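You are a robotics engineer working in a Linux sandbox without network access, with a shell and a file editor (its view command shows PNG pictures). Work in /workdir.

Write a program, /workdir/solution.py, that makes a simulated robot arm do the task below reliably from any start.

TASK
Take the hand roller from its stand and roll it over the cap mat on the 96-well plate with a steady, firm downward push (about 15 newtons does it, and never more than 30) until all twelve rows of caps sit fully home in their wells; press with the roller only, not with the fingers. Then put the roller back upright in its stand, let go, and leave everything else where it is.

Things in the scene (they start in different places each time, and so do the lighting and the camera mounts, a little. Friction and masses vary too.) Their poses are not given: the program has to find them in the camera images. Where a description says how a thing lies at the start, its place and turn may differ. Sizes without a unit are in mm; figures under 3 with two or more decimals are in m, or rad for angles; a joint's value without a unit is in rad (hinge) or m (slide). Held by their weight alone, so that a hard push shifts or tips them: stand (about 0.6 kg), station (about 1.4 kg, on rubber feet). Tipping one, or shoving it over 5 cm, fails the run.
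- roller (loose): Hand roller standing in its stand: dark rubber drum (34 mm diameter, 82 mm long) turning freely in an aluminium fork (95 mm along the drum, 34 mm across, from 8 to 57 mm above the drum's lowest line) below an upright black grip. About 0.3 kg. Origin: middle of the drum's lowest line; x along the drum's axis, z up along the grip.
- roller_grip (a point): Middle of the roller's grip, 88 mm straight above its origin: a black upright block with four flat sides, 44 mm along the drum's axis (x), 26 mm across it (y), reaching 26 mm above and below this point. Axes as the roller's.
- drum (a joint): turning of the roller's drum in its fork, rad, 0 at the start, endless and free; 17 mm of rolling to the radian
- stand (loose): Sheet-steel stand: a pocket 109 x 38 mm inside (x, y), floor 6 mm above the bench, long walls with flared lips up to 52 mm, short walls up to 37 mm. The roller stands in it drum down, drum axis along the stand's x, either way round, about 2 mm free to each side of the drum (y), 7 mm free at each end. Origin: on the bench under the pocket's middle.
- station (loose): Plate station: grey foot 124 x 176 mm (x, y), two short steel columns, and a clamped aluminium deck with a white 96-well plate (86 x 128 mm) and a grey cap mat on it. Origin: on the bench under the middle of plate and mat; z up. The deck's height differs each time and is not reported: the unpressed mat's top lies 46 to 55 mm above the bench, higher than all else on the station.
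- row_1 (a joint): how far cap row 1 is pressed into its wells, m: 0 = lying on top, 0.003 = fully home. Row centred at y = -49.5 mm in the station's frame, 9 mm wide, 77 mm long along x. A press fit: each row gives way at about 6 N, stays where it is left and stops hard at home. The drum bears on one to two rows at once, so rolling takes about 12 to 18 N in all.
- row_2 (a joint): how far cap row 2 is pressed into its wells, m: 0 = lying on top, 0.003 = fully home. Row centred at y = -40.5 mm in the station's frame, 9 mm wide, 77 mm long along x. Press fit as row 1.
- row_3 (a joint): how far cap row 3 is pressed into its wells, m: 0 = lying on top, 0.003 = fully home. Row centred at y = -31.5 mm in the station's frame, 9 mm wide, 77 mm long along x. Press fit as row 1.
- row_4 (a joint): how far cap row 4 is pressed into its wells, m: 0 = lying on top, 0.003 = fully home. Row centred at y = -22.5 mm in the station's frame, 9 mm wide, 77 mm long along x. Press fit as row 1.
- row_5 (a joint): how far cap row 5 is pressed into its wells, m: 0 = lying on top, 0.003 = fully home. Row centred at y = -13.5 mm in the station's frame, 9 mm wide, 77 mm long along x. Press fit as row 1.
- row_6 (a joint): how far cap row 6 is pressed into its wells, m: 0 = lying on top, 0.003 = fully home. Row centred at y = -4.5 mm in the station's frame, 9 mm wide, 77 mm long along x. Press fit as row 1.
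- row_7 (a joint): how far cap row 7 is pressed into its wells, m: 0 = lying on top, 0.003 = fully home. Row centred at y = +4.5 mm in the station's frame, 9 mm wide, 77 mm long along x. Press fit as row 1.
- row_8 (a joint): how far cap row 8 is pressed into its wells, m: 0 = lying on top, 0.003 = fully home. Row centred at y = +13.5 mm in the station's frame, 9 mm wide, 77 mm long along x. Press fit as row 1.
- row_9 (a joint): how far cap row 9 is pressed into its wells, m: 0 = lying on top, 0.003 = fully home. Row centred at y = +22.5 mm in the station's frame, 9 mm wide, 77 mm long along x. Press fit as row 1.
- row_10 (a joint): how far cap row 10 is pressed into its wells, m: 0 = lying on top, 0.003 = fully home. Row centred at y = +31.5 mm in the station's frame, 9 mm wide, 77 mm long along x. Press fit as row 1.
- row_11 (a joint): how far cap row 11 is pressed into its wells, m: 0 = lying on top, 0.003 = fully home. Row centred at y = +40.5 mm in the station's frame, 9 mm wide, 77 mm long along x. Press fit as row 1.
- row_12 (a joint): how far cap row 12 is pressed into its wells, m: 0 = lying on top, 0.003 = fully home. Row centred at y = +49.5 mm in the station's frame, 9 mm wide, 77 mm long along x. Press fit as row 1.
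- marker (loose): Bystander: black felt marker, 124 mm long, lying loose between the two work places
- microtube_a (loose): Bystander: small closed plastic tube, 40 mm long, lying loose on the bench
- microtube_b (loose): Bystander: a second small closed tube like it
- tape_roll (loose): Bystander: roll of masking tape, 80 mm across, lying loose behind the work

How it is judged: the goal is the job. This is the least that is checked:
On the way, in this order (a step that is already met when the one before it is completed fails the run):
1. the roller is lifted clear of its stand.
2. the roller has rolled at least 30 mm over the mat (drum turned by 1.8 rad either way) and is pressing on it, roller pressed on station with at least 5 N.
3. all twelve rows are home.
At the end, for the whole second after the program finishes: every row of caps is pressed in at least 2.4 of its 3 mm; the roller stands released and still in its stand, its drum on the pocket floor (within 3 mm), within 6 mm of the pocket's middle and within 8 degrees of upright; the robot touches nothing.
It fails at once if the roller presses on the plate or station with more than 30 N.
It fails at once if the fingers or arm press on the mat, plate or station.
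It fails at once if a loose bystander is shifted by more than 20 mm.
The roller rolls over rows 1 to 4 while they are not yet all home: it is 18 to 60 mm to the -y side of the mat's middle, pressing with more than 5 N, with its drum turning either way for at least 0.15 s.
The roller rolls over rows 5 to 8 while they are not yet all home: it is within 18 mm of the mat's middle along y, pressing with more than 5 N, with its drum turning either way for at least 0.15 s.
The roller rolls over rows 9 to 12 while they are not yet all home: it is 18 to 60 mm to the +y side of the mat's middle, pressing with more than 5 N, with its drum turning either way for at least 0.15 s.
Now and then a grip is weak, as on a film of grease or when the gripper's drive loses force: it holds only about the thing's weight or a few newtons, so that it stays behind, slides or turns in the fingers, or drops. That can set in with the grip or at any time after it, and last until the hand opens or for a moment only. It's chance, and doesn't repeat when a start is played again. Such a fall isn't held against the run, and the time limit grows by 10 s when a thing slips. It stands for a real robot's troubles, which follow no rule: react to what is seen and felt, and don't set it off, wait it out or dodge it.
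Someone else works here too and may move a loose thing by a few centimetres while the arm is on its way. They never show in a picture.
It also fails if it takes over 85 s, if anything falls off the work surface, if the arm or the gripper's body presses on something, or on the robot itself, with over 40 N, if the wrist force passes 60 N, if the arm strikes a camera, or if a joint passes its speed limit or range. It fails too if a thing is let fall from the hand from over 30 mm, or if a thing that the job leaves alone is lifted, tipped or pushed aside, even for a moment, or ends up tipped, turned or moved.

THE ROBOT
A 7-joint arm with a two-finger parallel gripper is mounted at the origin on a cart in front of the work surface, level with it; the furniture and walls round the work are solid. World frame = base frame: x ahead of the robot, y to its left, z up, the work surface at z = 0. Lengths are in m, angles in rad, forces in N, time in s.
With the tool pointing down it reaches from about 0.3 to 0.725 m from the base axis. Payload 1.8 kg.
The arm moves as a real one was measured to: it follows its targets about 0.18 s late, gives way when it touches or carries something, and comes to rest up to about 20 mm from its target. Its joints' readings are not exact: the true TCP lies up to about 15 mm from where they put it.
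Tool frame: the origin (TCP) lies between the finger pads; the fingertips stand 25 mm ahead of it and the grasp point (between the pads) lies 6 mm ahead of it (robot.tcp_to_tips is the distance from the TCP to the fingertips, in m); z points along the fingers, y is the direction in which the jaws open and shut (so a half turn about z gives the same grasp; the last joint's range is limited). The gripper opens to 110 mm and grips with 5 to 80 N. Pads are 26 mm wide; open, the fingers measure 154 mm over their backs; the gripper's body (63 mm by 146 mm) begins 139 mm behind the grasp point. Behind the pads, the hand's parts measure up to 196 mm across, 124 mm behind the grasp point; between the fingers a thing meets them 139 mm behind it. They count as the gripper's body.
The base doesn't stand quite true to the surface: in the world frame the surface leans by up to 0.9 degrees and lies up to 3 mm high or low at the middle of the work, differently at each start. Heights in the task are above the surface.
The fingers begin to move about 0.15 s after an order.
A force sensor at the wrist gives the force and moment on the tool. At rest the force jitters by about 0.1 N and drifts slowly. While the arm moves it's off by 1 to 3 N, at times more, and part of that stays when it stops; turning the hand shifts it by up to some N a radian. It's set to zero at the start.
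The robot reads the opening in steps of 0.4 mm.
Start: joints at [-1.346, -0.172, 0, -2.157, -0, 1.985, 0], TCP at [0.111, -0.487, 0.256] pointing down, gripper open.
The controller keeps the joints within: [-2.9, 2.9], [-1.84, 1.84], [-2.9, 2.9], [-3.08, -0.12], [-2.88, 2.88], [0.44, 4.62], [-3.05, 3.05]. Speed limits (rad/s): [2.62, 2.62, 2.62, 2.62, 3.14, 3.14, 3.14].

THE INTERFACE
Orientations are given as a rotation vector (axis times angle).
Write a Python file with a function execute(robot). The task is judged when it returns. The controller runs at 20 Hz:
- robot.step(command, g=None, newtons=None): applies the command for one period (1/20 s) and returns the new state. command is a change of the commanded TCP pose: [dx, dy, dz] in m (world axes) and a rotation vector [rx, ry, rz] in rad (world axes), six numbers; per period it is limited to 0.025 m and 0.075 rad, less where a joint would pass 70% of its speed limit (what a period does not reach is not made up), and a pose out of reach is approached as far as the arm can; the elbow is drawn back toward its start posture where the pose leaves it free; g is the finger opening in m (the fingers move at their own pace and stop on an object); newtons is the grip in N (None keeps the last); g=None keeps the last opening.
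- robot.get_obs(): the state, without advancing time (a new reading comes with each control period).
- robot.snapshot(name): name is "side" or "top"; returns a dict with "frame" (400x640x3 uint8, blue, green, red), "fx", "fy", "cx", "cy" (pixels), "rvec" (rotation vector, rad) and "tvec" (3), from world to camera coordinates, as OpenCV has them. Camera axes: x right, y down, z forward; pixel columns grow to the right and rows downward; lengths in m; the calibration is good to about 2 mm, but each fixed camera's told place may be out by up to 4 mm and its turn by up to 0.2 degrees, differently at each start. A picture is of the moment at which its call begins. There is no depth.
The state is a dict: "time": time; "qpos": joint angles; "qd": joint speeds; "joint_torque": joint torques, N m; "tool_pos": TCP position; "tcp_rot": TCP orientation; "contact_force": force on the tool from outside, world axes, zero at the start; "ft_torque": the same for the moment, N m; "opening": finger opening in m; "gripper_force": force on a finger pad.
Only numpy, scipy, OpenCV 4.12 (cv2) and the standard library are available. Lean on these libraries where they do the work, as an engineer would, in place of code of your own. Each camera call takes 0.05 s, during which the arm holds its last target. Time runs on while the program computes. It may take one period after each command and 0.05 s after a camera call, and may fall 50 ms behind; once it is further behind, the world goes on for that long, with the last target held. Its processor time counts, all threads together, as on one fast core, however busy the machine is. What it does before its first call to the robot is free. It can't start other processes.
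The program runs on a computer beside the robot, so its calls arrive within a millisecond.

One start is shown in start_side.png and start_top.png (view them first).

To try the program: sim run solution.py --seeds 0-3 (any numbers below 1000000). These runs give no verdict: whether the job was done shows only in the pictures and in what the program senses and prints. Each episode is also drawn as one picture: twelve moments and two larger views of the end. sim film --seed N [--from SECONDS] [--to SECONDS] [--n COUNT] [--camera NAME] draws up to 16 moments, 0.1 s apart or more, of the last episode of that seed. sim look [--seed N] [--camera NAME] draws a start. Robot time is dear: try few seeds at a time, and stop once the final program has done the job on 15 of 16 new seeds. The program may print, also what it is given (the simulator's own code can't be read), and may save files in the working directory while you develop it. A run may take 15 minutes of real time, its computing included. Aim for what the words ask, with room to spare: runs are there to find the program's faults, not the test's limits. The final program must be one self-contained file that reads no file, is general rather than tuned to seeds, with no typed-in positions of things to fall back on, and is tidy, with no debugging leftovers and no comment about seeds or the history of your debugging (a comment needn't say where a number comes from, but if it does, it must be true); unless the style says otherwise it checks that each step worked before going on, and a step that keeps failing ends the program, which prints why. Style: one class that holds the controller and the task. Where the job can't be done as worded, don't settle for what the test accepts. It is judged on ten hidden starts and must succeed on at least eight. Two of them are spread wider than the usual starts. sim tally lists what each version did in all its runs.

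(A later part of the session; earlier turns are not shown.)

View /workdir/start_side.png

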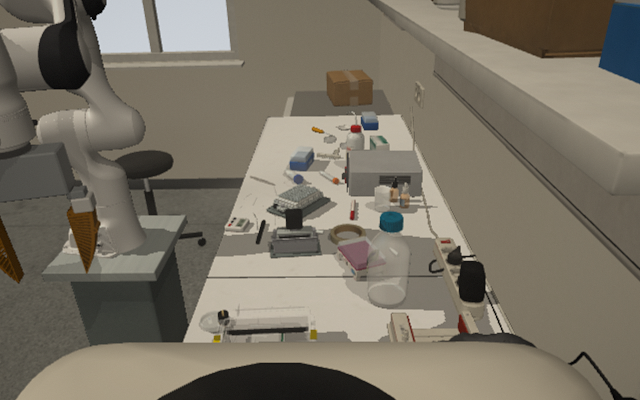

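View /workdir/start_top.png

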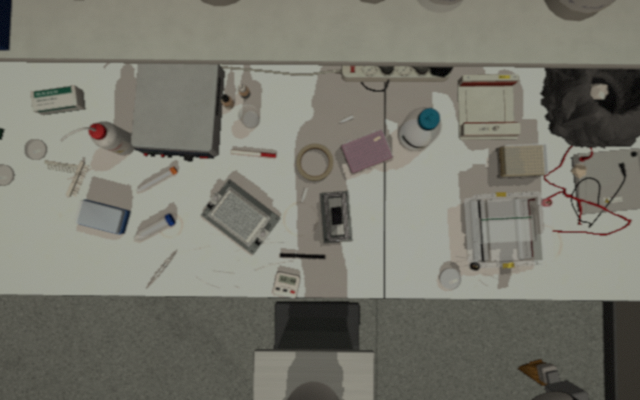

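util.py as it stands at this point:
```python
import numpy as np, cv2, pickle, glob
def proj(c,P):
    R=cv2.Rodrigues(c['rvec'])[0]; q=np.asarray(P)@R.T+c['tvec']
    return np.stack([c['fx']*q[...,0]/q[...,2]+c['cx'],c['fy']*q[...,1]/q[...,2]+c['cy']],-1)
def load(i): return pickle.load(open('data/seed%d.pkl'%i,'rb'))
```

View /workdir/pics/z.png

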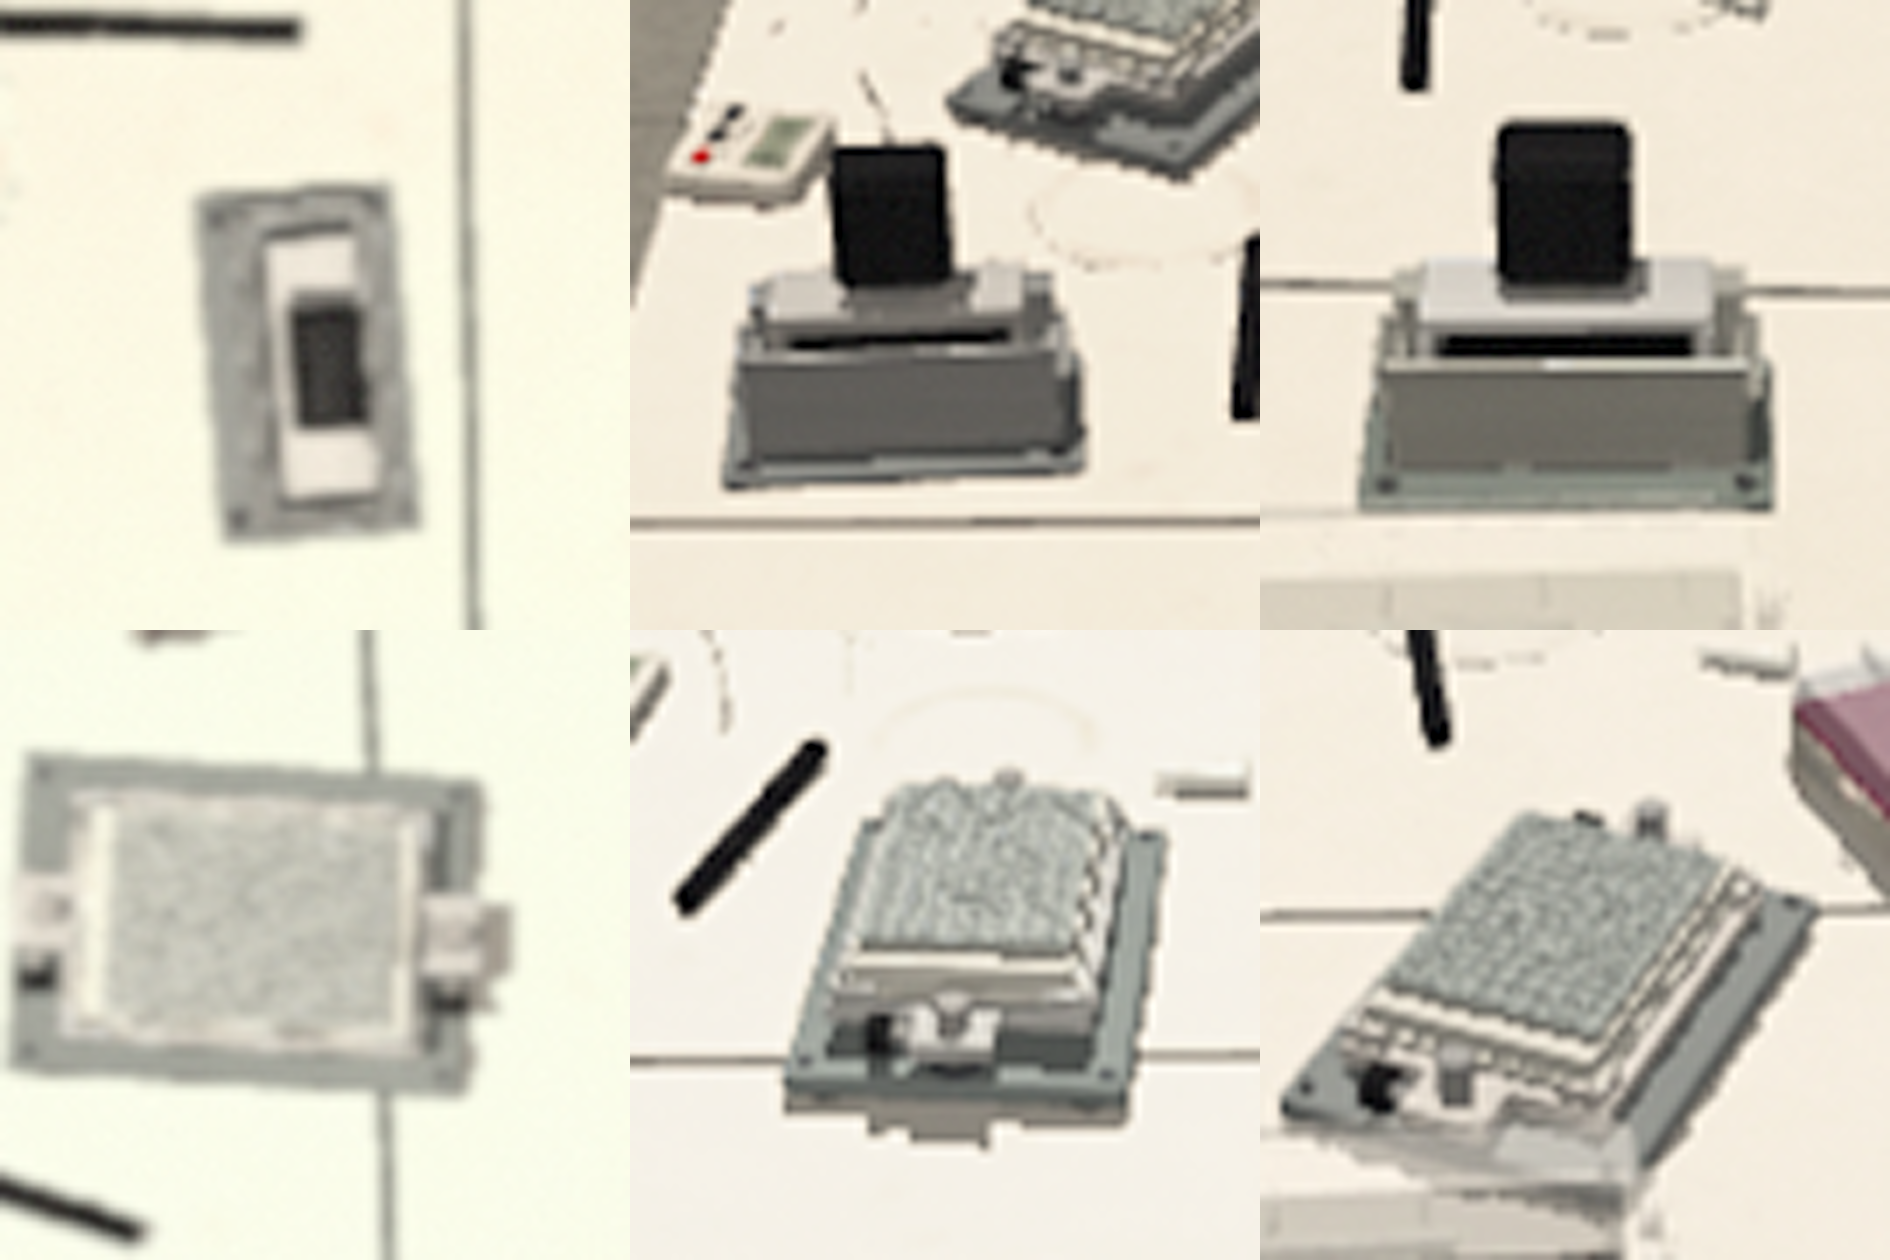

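```bash
cd /workdir; python3 - <<'E'
from util import *
# metric rectification of top view around hand-picked objects
def rect(c,ctr,yaw,z,half=.11,res=.0004):
    g=np.arange(-half,half,res);X,Y=np.meshgrid(g,g)
    P=np.stack([ctr[0]+np.cos(yaw)*X+np.sin(yaw)*Y,ctr[1]+np.sin(yaw)*X-np.cos(yaw)*Y,z+0*X],-1)
    m=proj(c,P).astype(np.float32)
    im=cv2.remap(c['frame'],m[...,0],m[...,1],cv2.INTER_CUBIC)
    im=(255*(im/im.max())**.8).astype(np.uint8)
    for k in range(-10,11):
        p=int((k*.01+half)/res); cv2.line(im,(p,0),(p,14 if k%5==0 else 7),(0,0,255),1);cv2.line(im,(0,p),(14 if k%5==0 else 7,p),(0,0,255),1)
    return im
d,_=load(2);e,_=load(18)
cv2.imwrite('pics/z.png',np.hstack([rect(d['top'],[.515,-.175],0,.01),rect(d['top'],[.515,-.175],0,.05),rect(e['top'],[.425,-.125],0,.006)]))
E
cat > ex1.py <<'E'
import numpy as np, pickle, cv2
from scipy.spatial.transform import Rotation as Rot
def execute(robot):
    log=[];pics=[]
    o=robot.get_obs();cp=o['tool_pos'].copy();cr=Rot.from_rotvec(o['tcp_rot'])
    def go(p,yaw,T,hold=20,g=None):
        nonlocal cp,cr
        R=Rot.from_euler('z',yaw)*Rot.from_euler('x',np.pi)
        p0,r0=cp.copy(),cr;dr=(R*r0.inv()).as_rotvec();n=int(T*20)
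        for k in range(1,n+hold+1):
            s=min(k/n,1);s=s**3*(10-15*s+6*s*s)
            pn=p0+s*(np.array(p)-p0);rn=Rot.from_rotvec(dr*s)*r0
            o=robot.step(np.r_[pn-cp,(rn*cr.inv()).as_rotvec()],g);cp,cr=pn,rn
            log.append(dict(o,cp=cp,cr=cr.as_rotvec()))
        pics.append((o,{n:robot.snapshot(n) for n in('side','top')}))
        print(round(o['time'],2),np.round((o['tool_pos']-cp)*1e3,1),np.round((Rot.from_rotvec(o['tcp_rot'])*cr.inv()).as_rotvec(),3),o['contact_force'].round(2),o['qpos'].round(2),o['opening'])
    go([.40,-.3,.26],0,2.5)
    go([.43,-.13,.17],0,1.5)
    go([.43,-.13,.17],0,.5,g=.06)
    go([.435,-.13,.17],0,.5)
    go([.44,-.13,.17],0,.5)
    go([.445,-.13,.17],0,.5)
    go([.5,.2,.17],.4,2,g=.03)
    go([.5,.2,.17],-.4,1.5,g=.11)
    go([.55,-.25,.17],-.4,2.5)
    pickle.dump((log,pics),open('data/ex1.pkl','wb'))
E
sim run ex1.py --seeds 18
```

View /workdir/pics/z.png

```text
seed 18: ran (23.2 s)
  peaks (forces smoothed over 0.04 s; joint_speed as a share of its limit): {'wrist_N': 1.12, 'joint_speed': 0.31}; upsets: ['station was moved 35 mm at 13.7 s']
  printed:
    3.5 [-3.1  1.9 -2.9] [-0.002 -0.001 -0.013] [ 0.15 -0.46  0.13] [-0.8  -0.19  0.15 -2.17  0.03  1.99 -0.65] 0.110668
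    6.1 [-0.8 -1.  -2.7] [0.011 0.019 0.009] [-0.45 -0.37 -0.08] [-0.49 -0.22  0.19 -2.44  0.06  2.2  -0.35] 0.110668
    7.7 [-0.4  1.7 -2.2] [0.02  0.015 0.005] [-0.11 -0.46  0.31] [-0.42 -0.22  0.12 -2.44  0.05  2.2  -0.34] 0.059882
    9.3 [-3.8  2.4 -1.6] [0.017 0.011 0.004] [ 0.42 -0.49  0.15] [-0.37 -0.22  0.08 -2.44  0.04  2.2  -0.33] 0.059882
    10.9 [-7.2  3.3 -1.1] [0.016 0.007 0.004] [ 0.03 -0.4   0.2 ] [-0.35 -0.22  0.05 -2.44  0.03  2.21 -0.32] 0.059882
    12.5 [-7.5  3.4 -1.3] [0.016 0.007 0.005] [-0.1  -0.64 -0.02] [-0.33 -0.21  0.04 -2.43  0.03  2.21 -0.31] 0.059882
    15.6 [-3.6 -1.1 -2.8] [ 0.015 -0.004  0.002] [-0.11 -0.68  0.09] [ 0.17  0.01  0.21 -2.19  0.01  2.21 -0.04] 0.029941
    18.2 [-3.5 -1.3 -2.8] [ 0.011 -0.006  0.005] [ 0.25 -0.44  0.17] [ 0.29  0.01  0.09 -2.19  0.01  2.21  0.77] 0.10991
    21.8 [-1.3 -1.3 -3.3] [-0.014 -0.01  -0.008] [ 0.43 -0.55  0.23] [-0.26  0.2  -0.18 -1.94  0.03  2.16 -0.04] 0.10991
seed 18 drawn, picture: /workdir/pics/film_21_18.png
1 run
```

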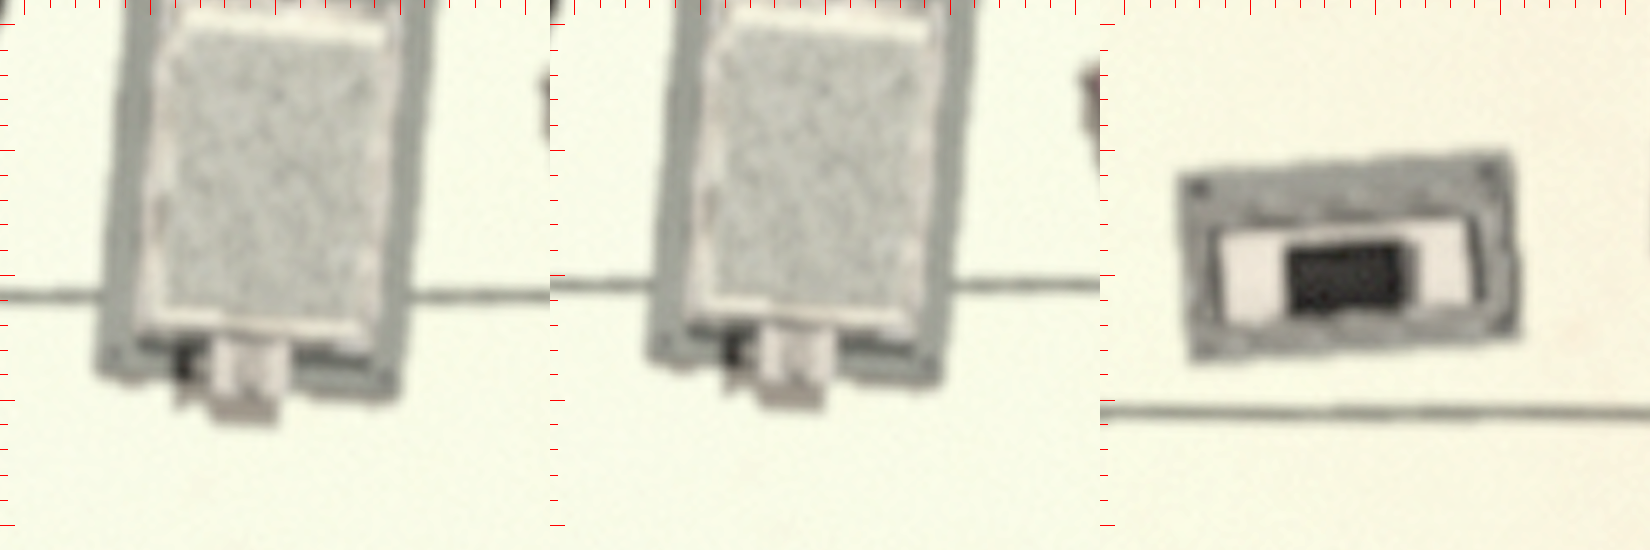

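```bash
cd /workdir; python3 - <<'E'
from util import *
log,pics=pickle.load(open('data/ex1.pkl','rb'))
rows=[]
for n in('side','top'):
  r=[]
  for k in(1,2,6,7):
    o,d=pics[k];c=d[n];u,v=proj(c,o['tool_pos']);U,V=int(u),int(v)
    f=cv2.copyMakeBorder(c['frame'],100,100,100,100,0)
    im=cv2.resize(f[V+100-80:V+100+80,U+100-60:U+100+60],None,fx=4,fy=4,interpolation=cv2.INTER_CUBIC)
    cv2.circle(im,(int((u-U+60.5)*4),int((v-V+80.5)*4)),3,(0,255,0),-1);r.append(im)
  rows.append(np.hstack(r))
cv2.imwrite('pics/z.png',np.vstack(rows))
cv2.imwrite('pics/z2.png',np.vstack([np.hstack([pics[k][1]['top']['frame'] for k in ks]) for ks in((0,1,6),(7,8,2))]))
E
```

View /workdir/pics/z.png

View /workdir/pics/z2.png

View /workdir/pics/film_21_18.png

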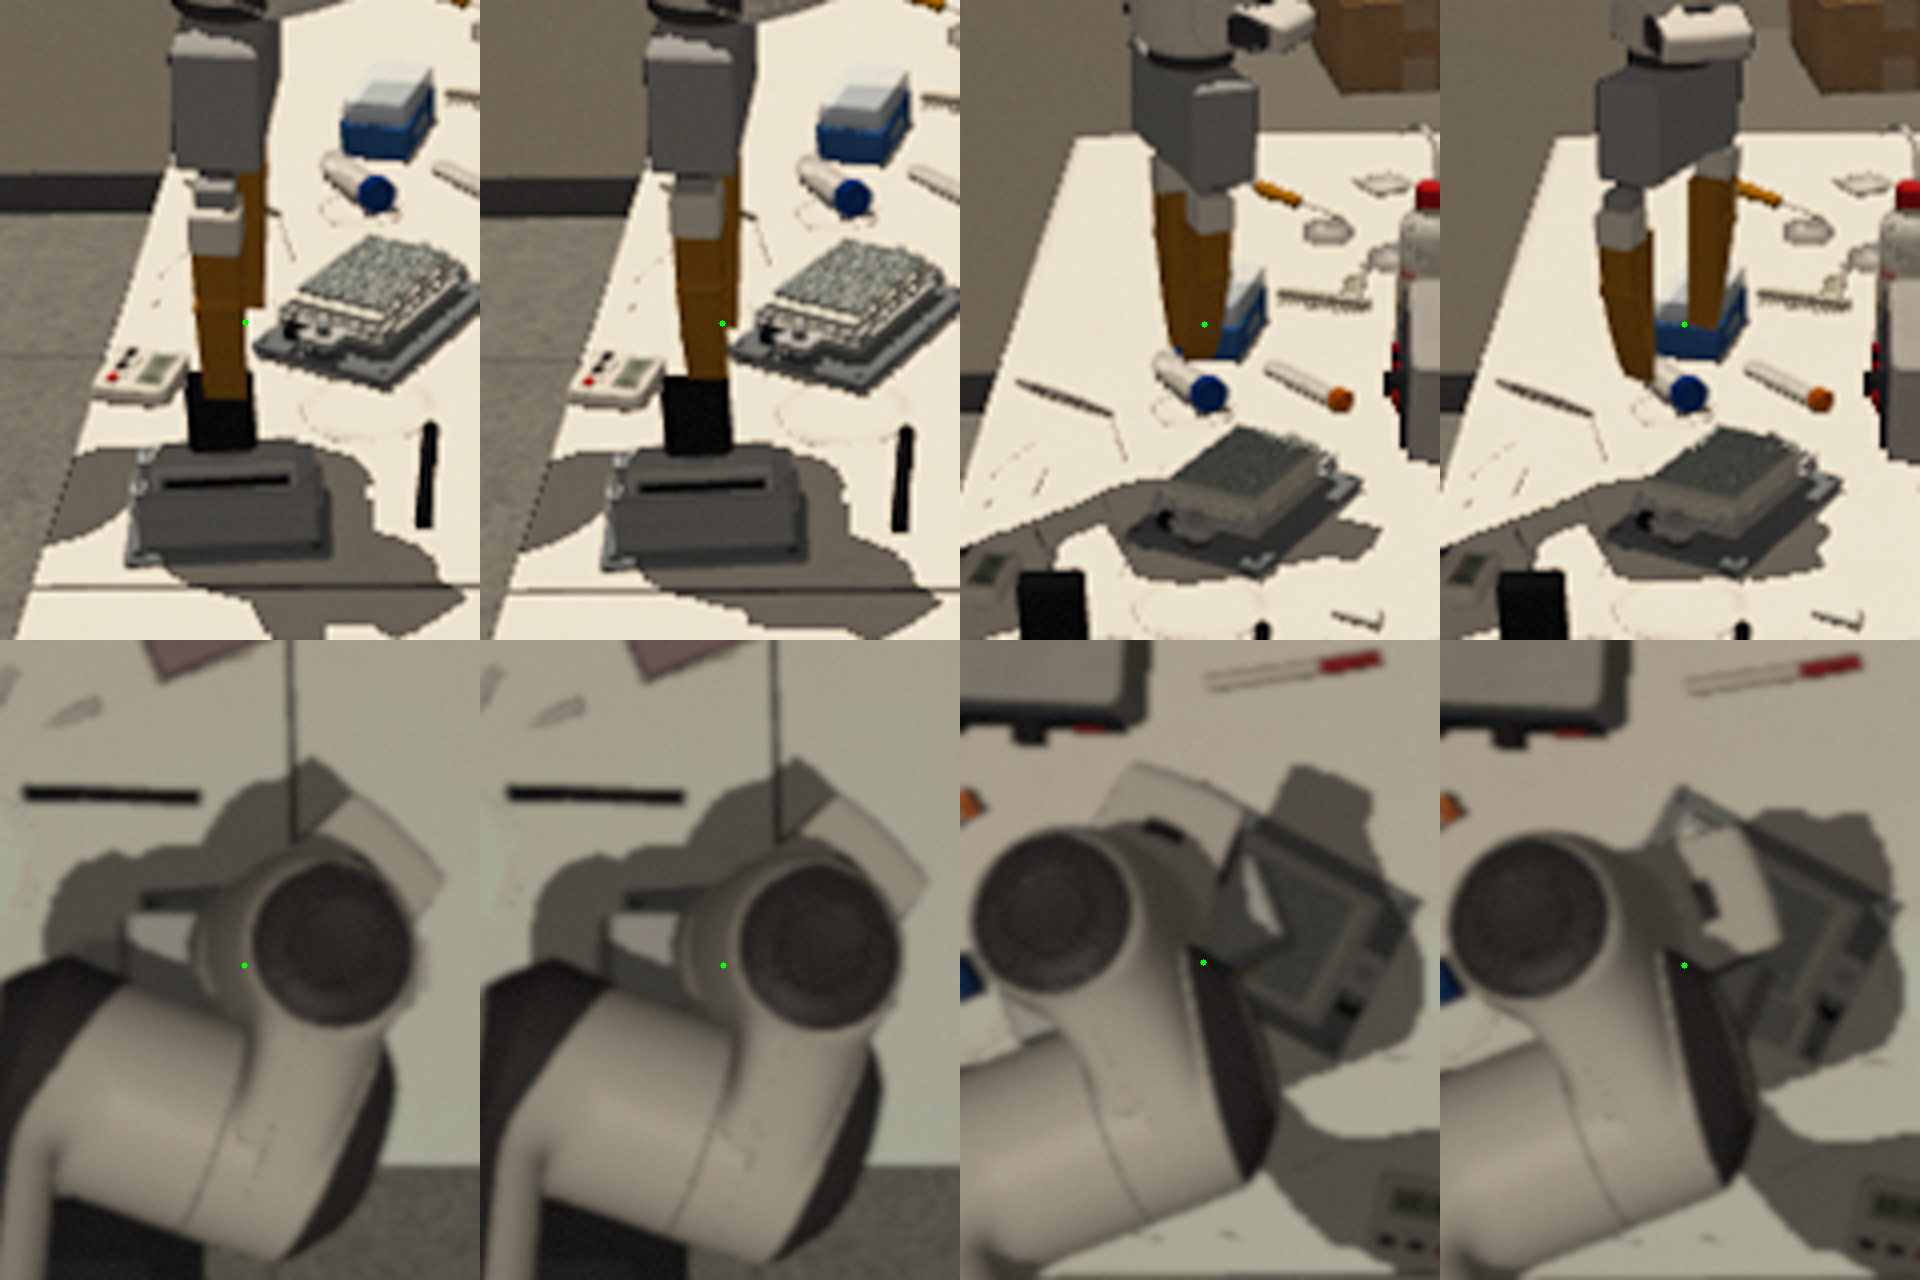

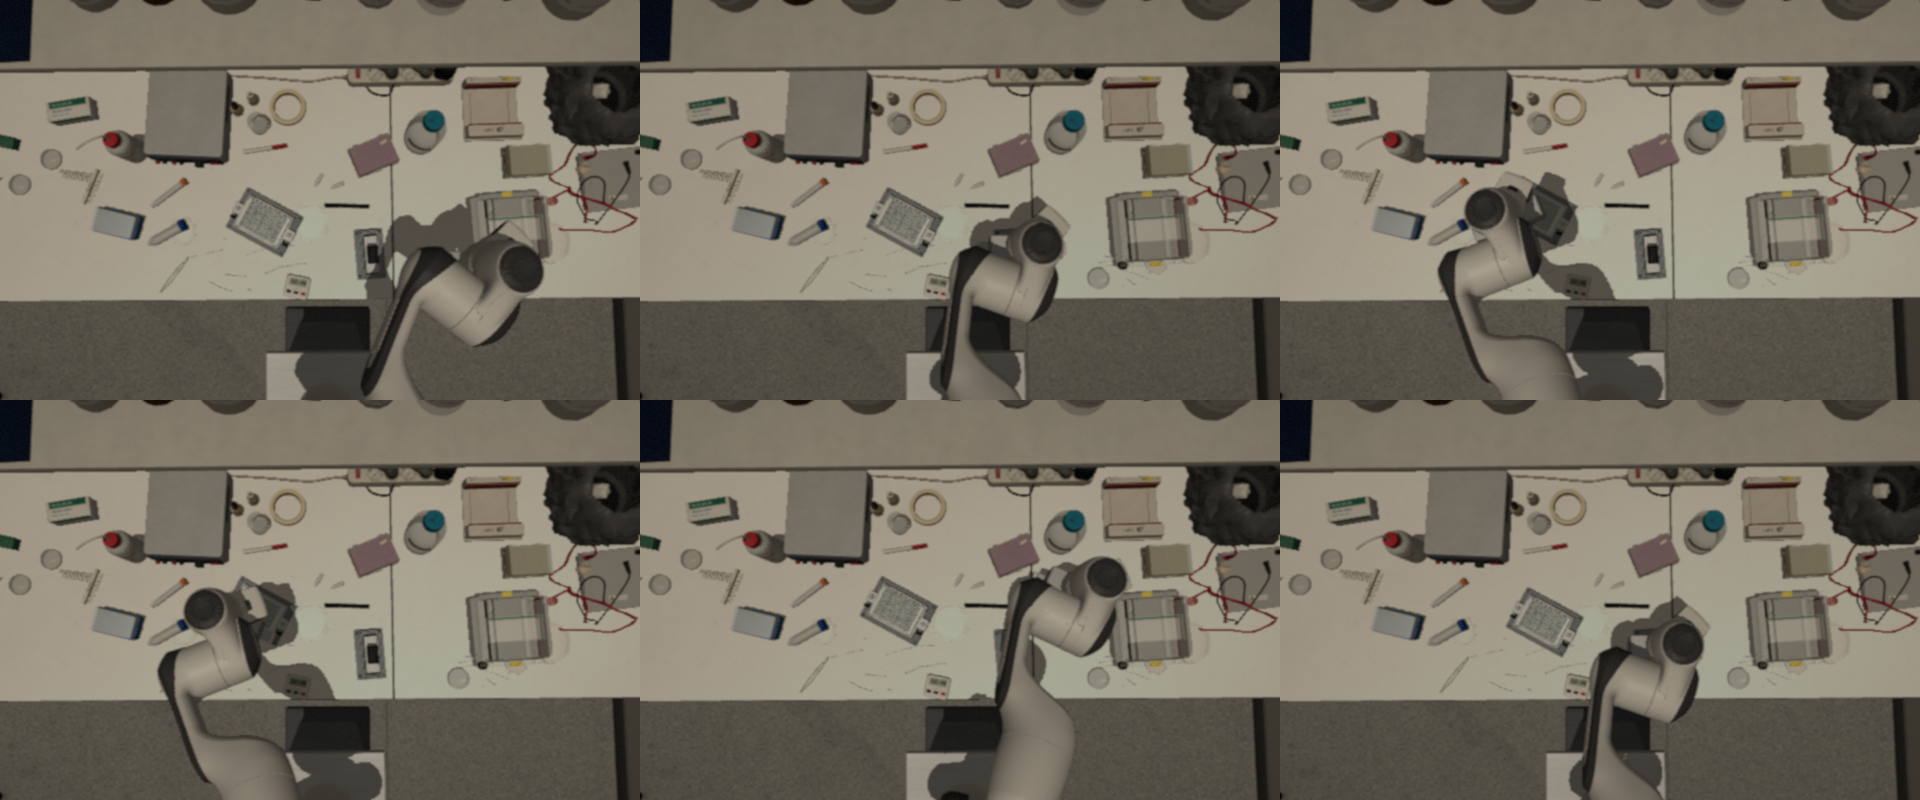

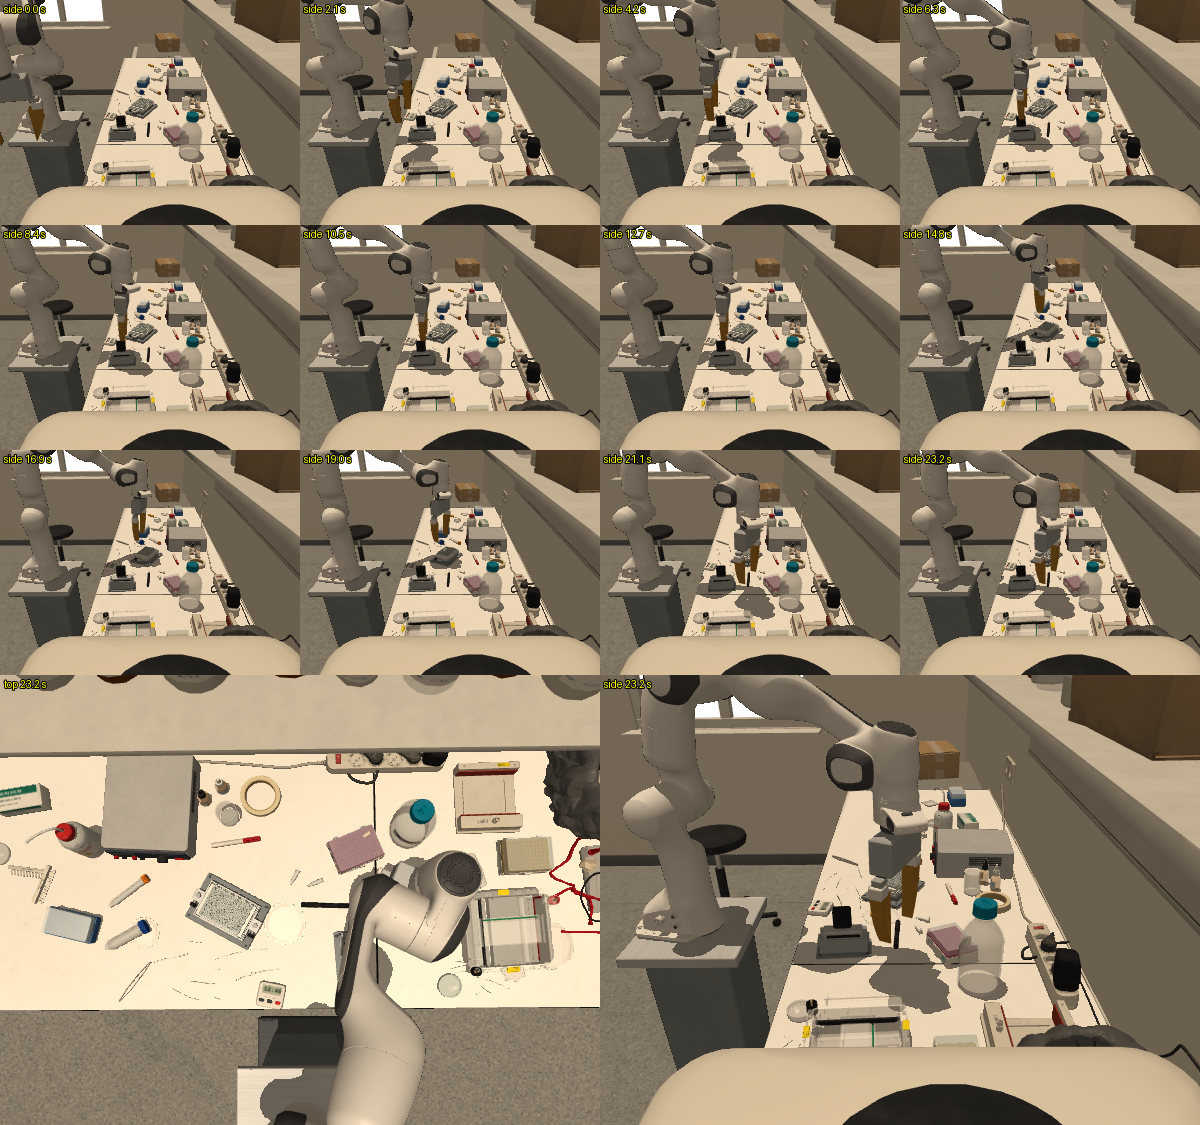

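```bash
cd /workdir; cat > fing.py <<'E'
from util import *
from scipy.spatial.transform import Rotation as Rot
from scipy.optimize import minimize
log,pics=pickle.load(open('data/ex1.pkl','rb'))
def orange(f):
    f=f.astype(np.float32); b,g,r=f[...,0],f[...,1],f[...,2]
    return np.clip(((r-b)/(r+b+20)-.25)/.3,0,1)
def sil(c,o,prm,sh,org,n=80,S=4):
    wt,tt,wb,tb,L=prm;im=np.zeros((n*S,n*S),np.uint8)
    for s in(-1,1):
        P=np.array([[a*w/2,s*(o['opening']*500+t),z] for a in(-1,1) for w,T,z in((wt,tt,25),(wb,tb,25-L)) for t in(0,T)])/1e3
        uv=proj(c,Rot.from_rotvec(o['tcp_rot']).apply(P)+o['tool_pos'])+sh-org
        cv2.fillConvexPoly(im,cv2.convexHull((((uv+.5)*S-.5)*16).astype(np.int32)),255,cv2.LINE_AA,4)
    return cv2.resize(im,(n,n),interpolation=cv2.INTER_AREA).astype(np.float32)/255
ks=[0,1,2,6,7,8];D=[]
for k in ks:
    o,d=pics[k];c=d['side'];org=proj(c,o['tool_pos']).astype(int)-[40,50]
    D.append((c,o,org,orange(c['frame'][org[1]:org[1]+80,org[0]:org[0]+80])))
prm=np.array([22,6,30,22,100.]);sh=np.tile([-4.,0],(len(D),1))
for it in range(3):
    for i,(c,o,org,m) in enumerate(D):
        sh[i]=minimize(lambda s:((sil(c,o,prm,s,org)-m)**2).sum(),sh[i],method='Powell').x
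    prm=minimize(lambda p:sum(((sil(c,o,p,sh[i],org)-m)**2).sum() for i,(c,o,org,m) in enumerate(D)),prm,method='Powell').x
print(prm,sh)
r=[np.vstack([c['frame'][org[1]:org[1]+80,org[0]:org[0]+80],(np.dstack([sil(c,o,prm,sh[i],org),m,m])*255).astype(np.uint8)]) for i,(c,o,org,m) in enumerate(D)]
cv2.imwrite('pics/z.png',cv2.resize(np.hstack(r),None,fx=4,fy=4,interpolation=cv2.INTER_NEAREST))
ims=[]
for i in range(20):
    f=load(i)[0]['side']['frame'][150:320,0:130]; ims.append(np.vstack([f,np.dstack([(orange(f)*255).astype(np.uint8)]*3)]))
cv2.imwrite('pics/z2.png',np.vstack([np.hstack(ims[:10]),np.hstack(ims[10:])]))
E
python3 fing.py
```

View /workdir/pics/z.png

View /workdir/pics/z2.png

```text
[22.31501836  4.38749895 21.32082649 49.20661634 97.78525901] [[-0.79719484 -2.14796386]
 [-2.38503325 -0.32822004]
 [-2.31181725 -0.36161836]
 [-3.15020932 -1.56933556]
 [-3.277028   -2.03086634]
 [-2.38922558 -2.74147326]]
```

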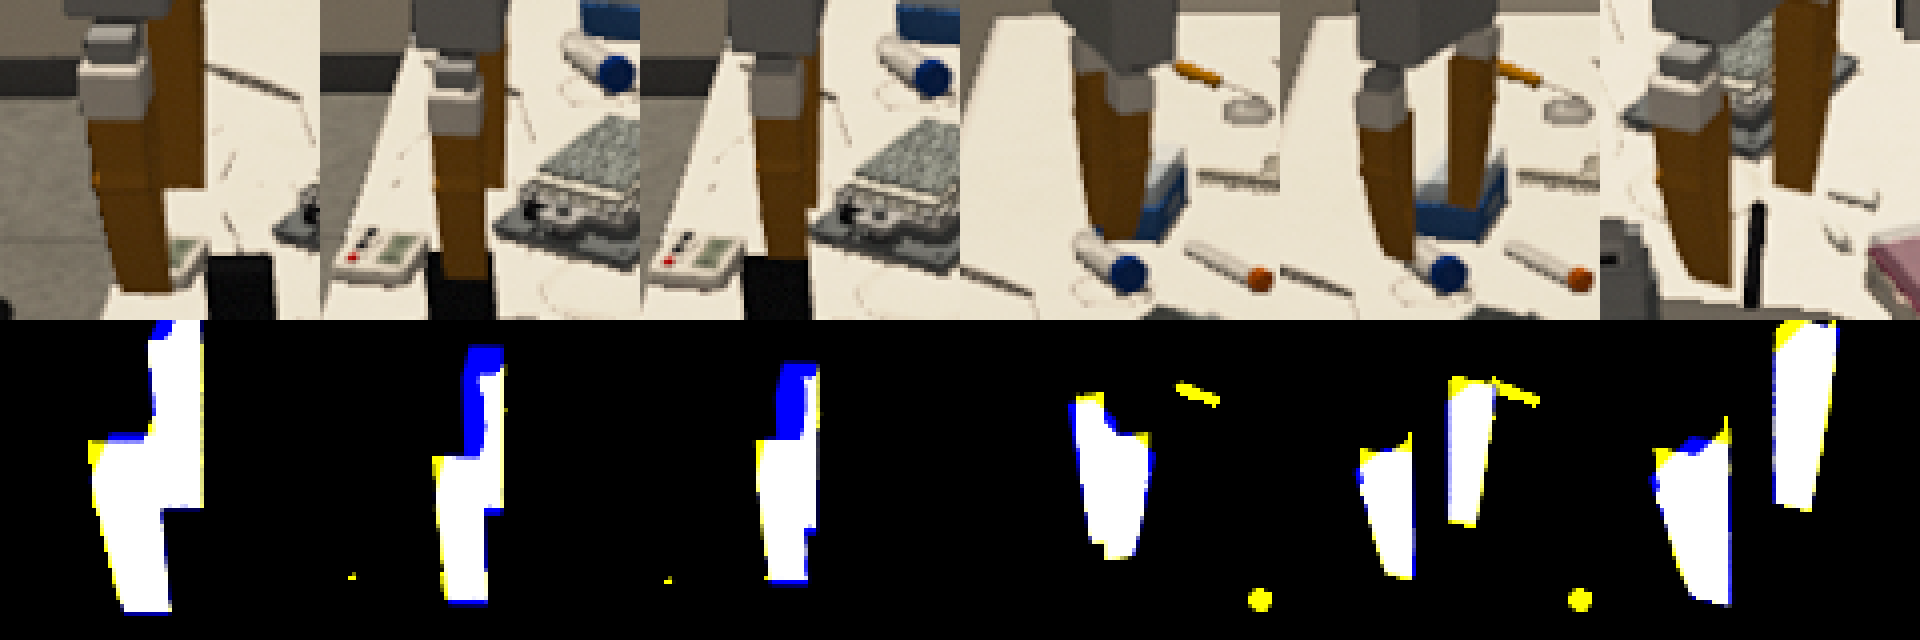

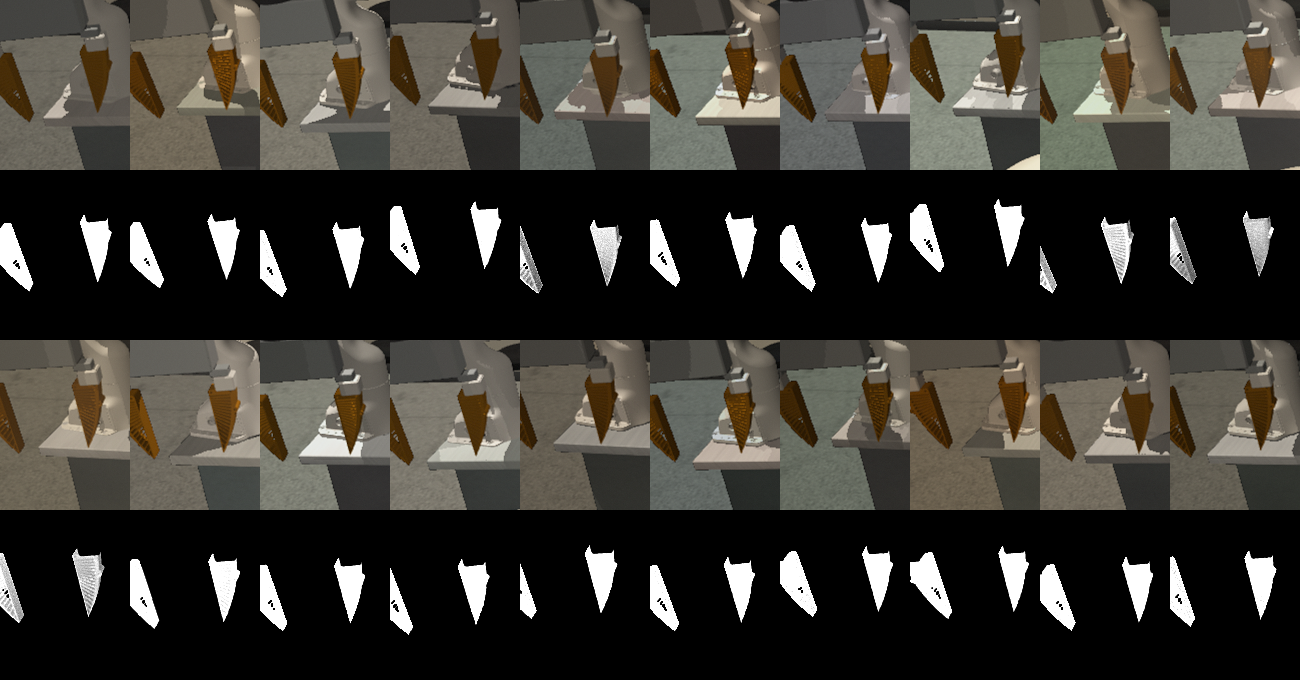

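```bash
cd /workdir; cat > vis.py <<'E'
import cv2, numpy as np
from scipy.ndimage import map_coordinates
from scipy.optimize import minimize
from scipy.spatial.transform import Rotation as Rot

def project(pic, pts):
    q = np.asarray(pts) @ cv2.Rodrigues(pic["rvec"])[0].T + pic["tvec"]
    return q[..., :2] / q[..., 2:] * [pic["fx"], pic["fy"]] + [pic["cx"], pic["cy"]]
def centre(pic):
    return -cv2.Rodrigues(pic["rvec"])[0].T @ pic["tvec"]
def yawrot(a): return Rot.from_rotvec([0,0,a])
def loggrey(pic):
    return np.log(pic["frame"].mean(2,dtype=np.float32)+25)

# (size x, size y, height, +1 if darker inside)
STAND=[(132,76,4,1)]
ROLLER=[(95,34,63,-1),(44,26,118,1)]
STATION=[(124,176,9,1),(94,136,34,-1),(77,108,50,1)]

def search(pic, rects, lo=(.30,-.45), hi=(.76,.45), cell=.003, yaws=np.radians(np.arange(-90,90,4)), soft=.04):
    L=loggrey(pic); pad=40
    xs=np.arange(lo[0]-pad*cell,hi[0]+pad*cell,cell); ys=np.arange(lo[1]-pad*cell,hi[1]+pad*cell,cell)
    X,Y=np.meshgrid(xs,ys,indexing='ij'); G=[]
    for r in rects:
        uv=project(pic,np.dstack([X,Y,np.full_like(X,r[2]/1e3)])).astype(np.float32)
        gx,gy=np.gradient(cv2.GaussianBlur(cv2.remap(L,uv,None,cv2.INTER_LINEAR),(0,0),.7))
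        n=np.hypot(gx,gy)+soft
        G.append((gx/n,gy/n))
    best=(-1e9,)
    H,W=len(xs)-2*pad,len(ys)-2*pad
    out=[]
    for a in yaws:
        acc=np.zeros((H,W),np.float32); ax=np.array([[np.cos(a),np.sin(a)],[-np.sin(a),np.cos(a)]])
        for r,(gx,gy) in zip(rects,G):
            for k in (0,1):
                g=(gx*np.float32(ax[k,0]*r[3]/24/len(rects))+gy*np.float32(ax[k,1]*r[3]/24/len(rects)))
                for s in(-1,1):
                    for t in np.linspace(-.4,.4,6):
                        i,j=np.rint(pad+(s*ax[k]*r[k]/2+t*ax[1-k]*r[1-k])/1e3/cell).astype(int)
                        (np.add if s>0 else np.subtract)(acc,g[i:i+H,j:j+W],out=acc)
        out.append(acc)
    out=np.array(out)
    k,i,j=np.unravel_index(out.argmax(),out.shape); m=out.max(0); v=m[i,j]
    m[max(i-15,0):i+15,max(j-15,0):j+15]=0
    return np.array([xs[i+pad],ys[j+pad],0,yaws[k]]),v,m.max()

def rect_edges(rects):
    P,T,N,W=[],[],[],[]
    for r in rects:
        for k in(0,1):
            for s in(-1,1):
                for t in np.linspace(-.42,.42,10):
                    p=np.array([0,0,r[2]],float);p[k]=s*r[k]/2;p[1-k]=t*r[1-k]
                    P.append(p/1e3);T.append(np.eye(3)[1-k]);N.append(np.eye(3)[k]*s*r[3])
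    return np.array(P),np.array(T),np.array(N)
def scorer(pic,model,soft=.1):
    L=loggrey(pic);P,T,N=model
    def f(pose):
        R=yawrot(pose[3]).as_matrix()
        a,b,c=project(pic,np.stack([P,P+T*1e-3,P+N*1e-3])@R.T+pose[:3])
        n=(b-a)[:,::-1]*[1,-1];n*=(np.sign((n*(c-a)).sum(1))/np.linalg.norm(n,axis=1))[:,None]
        v=map_coordinates(L,np.concatenate([a+n,a-n])[:,::-1].T,order=1,mode='nearest').reshape(2,-1)
        d=v[0]-v[1]
        return (d/(np.abs(d)+soft)).mean()
    return f
def refine(f,pose,free):
    sc=np.array([.002,.002,.002,.03])[free]
    def mk(x):
        p=pose.copy();p[free]+=x*sc;return p
    n=len(free)
    r=minimize(lambda x:-f(mk(x)),np.zeros(n),method='Nelder-Mead',options=dict(initial_simplex=np.vstack([np.zeros(n),np.eye(n)]),xatol=.05,fatol=1e-3))
    return mk(r.x),-r.fun
E
cat > t1.py <<'E'
from util import *
from vis import *
import time
res={}
for i in range(20):
    d,_=load(i);c=d['top'];s=''
    for nm,m in(('roller',STAND+ROLLER),('station',STATION)):
        t=time.time();p,v,v2=search(c,m);t1=time.time()
        p,v3=refine(scorer(c,rect_edges(m),.3),p,[0,1,3]);res[i,nm]=p
        s+=f'{nm} {p.round(3)} {v:.2f} {v2:.2f} {v3:.2f} t {t1-t:.2f} {time.time()-t1:.2f} | '
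    print(i,s)
pickle.dump(res,open('data/res.pkl','wb'))
def rect(c,p,z,half=.1,res=.0004):
    g=np.arange(-half,half,res);X,Y=np.meshgrid(g,g)
    m=proj(c,yawrot(p[3]).apply(np.stack([X,-Y,z+0*X],-1).reshape(-1,3))+p[:3]).astype(np.float32).reshape(len(g),-1,2)
    return cv2.remap(c['frame'],m,None,cv2.INTER_CUBIC).astype(float)
o=[]
for nm,m in(('roller',STAND+ROLLER),('station',STATION)):
    r=[]
    for e in m:
        im=np.mean([rect(load(i)[0]['top'],res[i,nm],e[2]/1e3) for i in range(20)],0);im=(im/im.max()*255).astype(np.uint8)
        a,b=int(e[0]/.8),int(e[1]/.8)
        for sx in(-1,1):
          for sy in (-1,1):
            cv2.line(im,(250+sx*a,250+sy*b),(250+sx*a//2,250+sy*b),(0,0,255));cv2.line(im,(250+sx*a,250+sy*b),(250+sx*a,250+sy*b//2),(0,0,255))
        r.append(im)
    o.append(np.hstack(r))
cv2.imwrite('pics/z.png',np.vstack(o))
E
python3 t1.py
```

View /workdir/pics/z.png

```text
0 roller [0.495 0.245 0.    0.205] 0.70 0.35 0.55 t 0.08 0.01 | station [ 0.536 -0.251  0.    -0.412] 0.59 0.26 0.37 t 0.08 0.01 | 
1 roller [ 0.489 -0.256  0.    -0.085] 0.72 0.40 0.55 t 0.08 0.01 | station [0.567 0.215 0.    0.057] 0.57 0.26 0.37 t 0.08 0.01 | 
2 roller [ 0.489  0.216  0.    -0.399] 0.73 0.33 0.56 t 0.08 0.01 | station [ 0.511 -0.132  0.    -0.083] 0.52 0.27 0.32 t 0.08 0.01 | 
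3 roller [ 0.418 -0.16   0.    -0.309] 0.70 0.38 0.54 t 0.08 0.01 | station [ 0.551  0.159  0.    -0.051] 0.54 0.26 0.34 t 0.08 0.01 | 
4 roller [ 0.608  0.183  0.    -0.3  ] 0.70 0.29 0.52 t 0.08 0.01 | station [ 0.524 -0.26   0.    -0.199] 0.36 0.27 0.22 t 0.08 0.01 | 
5 roller [ 0.46  -0.211  0.    -0.406] 0.72 0.33 0.53 t 0.08 0.01 | station [ 0.465  0.187  0.    -0.342] 0.41 0.27 0.26 t 0.08 0.01 | 
6 roller [ 0.495  0.295  0.    -0.157] 0.62 0.26 0.41 t 0.09 0.01 | station [ 0.445 -0.127  0.    -0.268] 0.29 0.26 0.17 t 0.08 0.01 | 
7 roller [ 0.481 -0.28   0.     0.291] 0.70 0.30 0.54 t 0.08 0.01 | station [ 0.544  0.127  0.    -0.33 ] 0.44 0.27 0.26 t 0.08 0.01 | 
8 roller [ 0.519  0.236  0.    -0.118] 0.67 0.31 0.50 t 0.08 0.01 | station [ 0.486 -0.097  0.     0.122] 0.40 0.27 0.24 t 0.08 0.01 | 
9 roller [ 0.461 -0.186  0.     0.385] 0.66 0.33 0.46 t 0.08 0.01 | station [0.466 0.15  0.    0.276] 0.42 0.28 0.27 t 0.08 0.01 | 
10 roller [0.538 0.247 0.    0.297] 0.70 0.32 0.49 t 0.08 0.01 | station [ 0.483 -0.128  0.    -0.436] 0.54 0.25 0.34 t 0.08 0.01 | 
11 roller [ 0.382  0.266  0.    -0.329] 0.73 0.38 0.54 t 0.08 0.01 | station [ 0.454 -0.149  0.    -0.554] 0.50 0.29 0.32 t 0.08 0.01 | 
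12 roller [ 0.541 -0.27   0.    -0.339] 0.70 0.30 0.51 t 0.08 0.01 | station [ 0.539  0.184  0.    -0.168] 0.44 0.27 0.26 t 0.08 0.01 | 
13 roller [ 0.545 -0.181  0.    -0.452] 0.64 0.41 0.46 t 0.07 0.01 | station [0.449 0.207 0.    0.203] 0.57 0.25 0.34 t 0.07 0.01 | 
14 roller [ 0.488 -0.139  0.     0.185] 0.62 0.35 0.45 t 0.07 0.01 | station [0.549 0.151 0.    0.224] 0.57 0.26 0.35 t 0.07 0.01 | 
15 roller [ 0.417  0.215  0.    -0.141] 0.65 0.27 0.44 t 0.07 0.01 | station [ 0.497 -0.227  0.    -0.247] 0.32 0.26 0.21 t 0.07 0.01 | 
16 roller [ 0.398 -0.156  0.     0.327] 0.66 0.28 0.48 t 0.07 0.01 | station [0.551 0.157 0.    0.106] 0.42 0.27 0.26 t 0.07 0.01 | 
17 roller [0.421 0.216 0.    0.102] 0.68 0.36 0.44 t 0.07 0.01 | station [ 0.474 -0.25   0.    -0.044] 0.50 0.26 0.30 t 0.07 0.01 | 
18 roller [ 0.414 -0.118  0.     0.075] 0.72 0.41 0.54 t 0.07 0.01 | station [ 0.502  0.166  0.    -0.504] 0.57 0.27 0.37 t 0.07 0.01 | 
19 roller [ 0.497 -0.264  0.     0.026] 0.67 0.32 0.53 t 0.07 0.01 | station [ 0.487  0.218  0.    -0.529] 0.53 0.25 0.32 t 0.08 0.01 |
```

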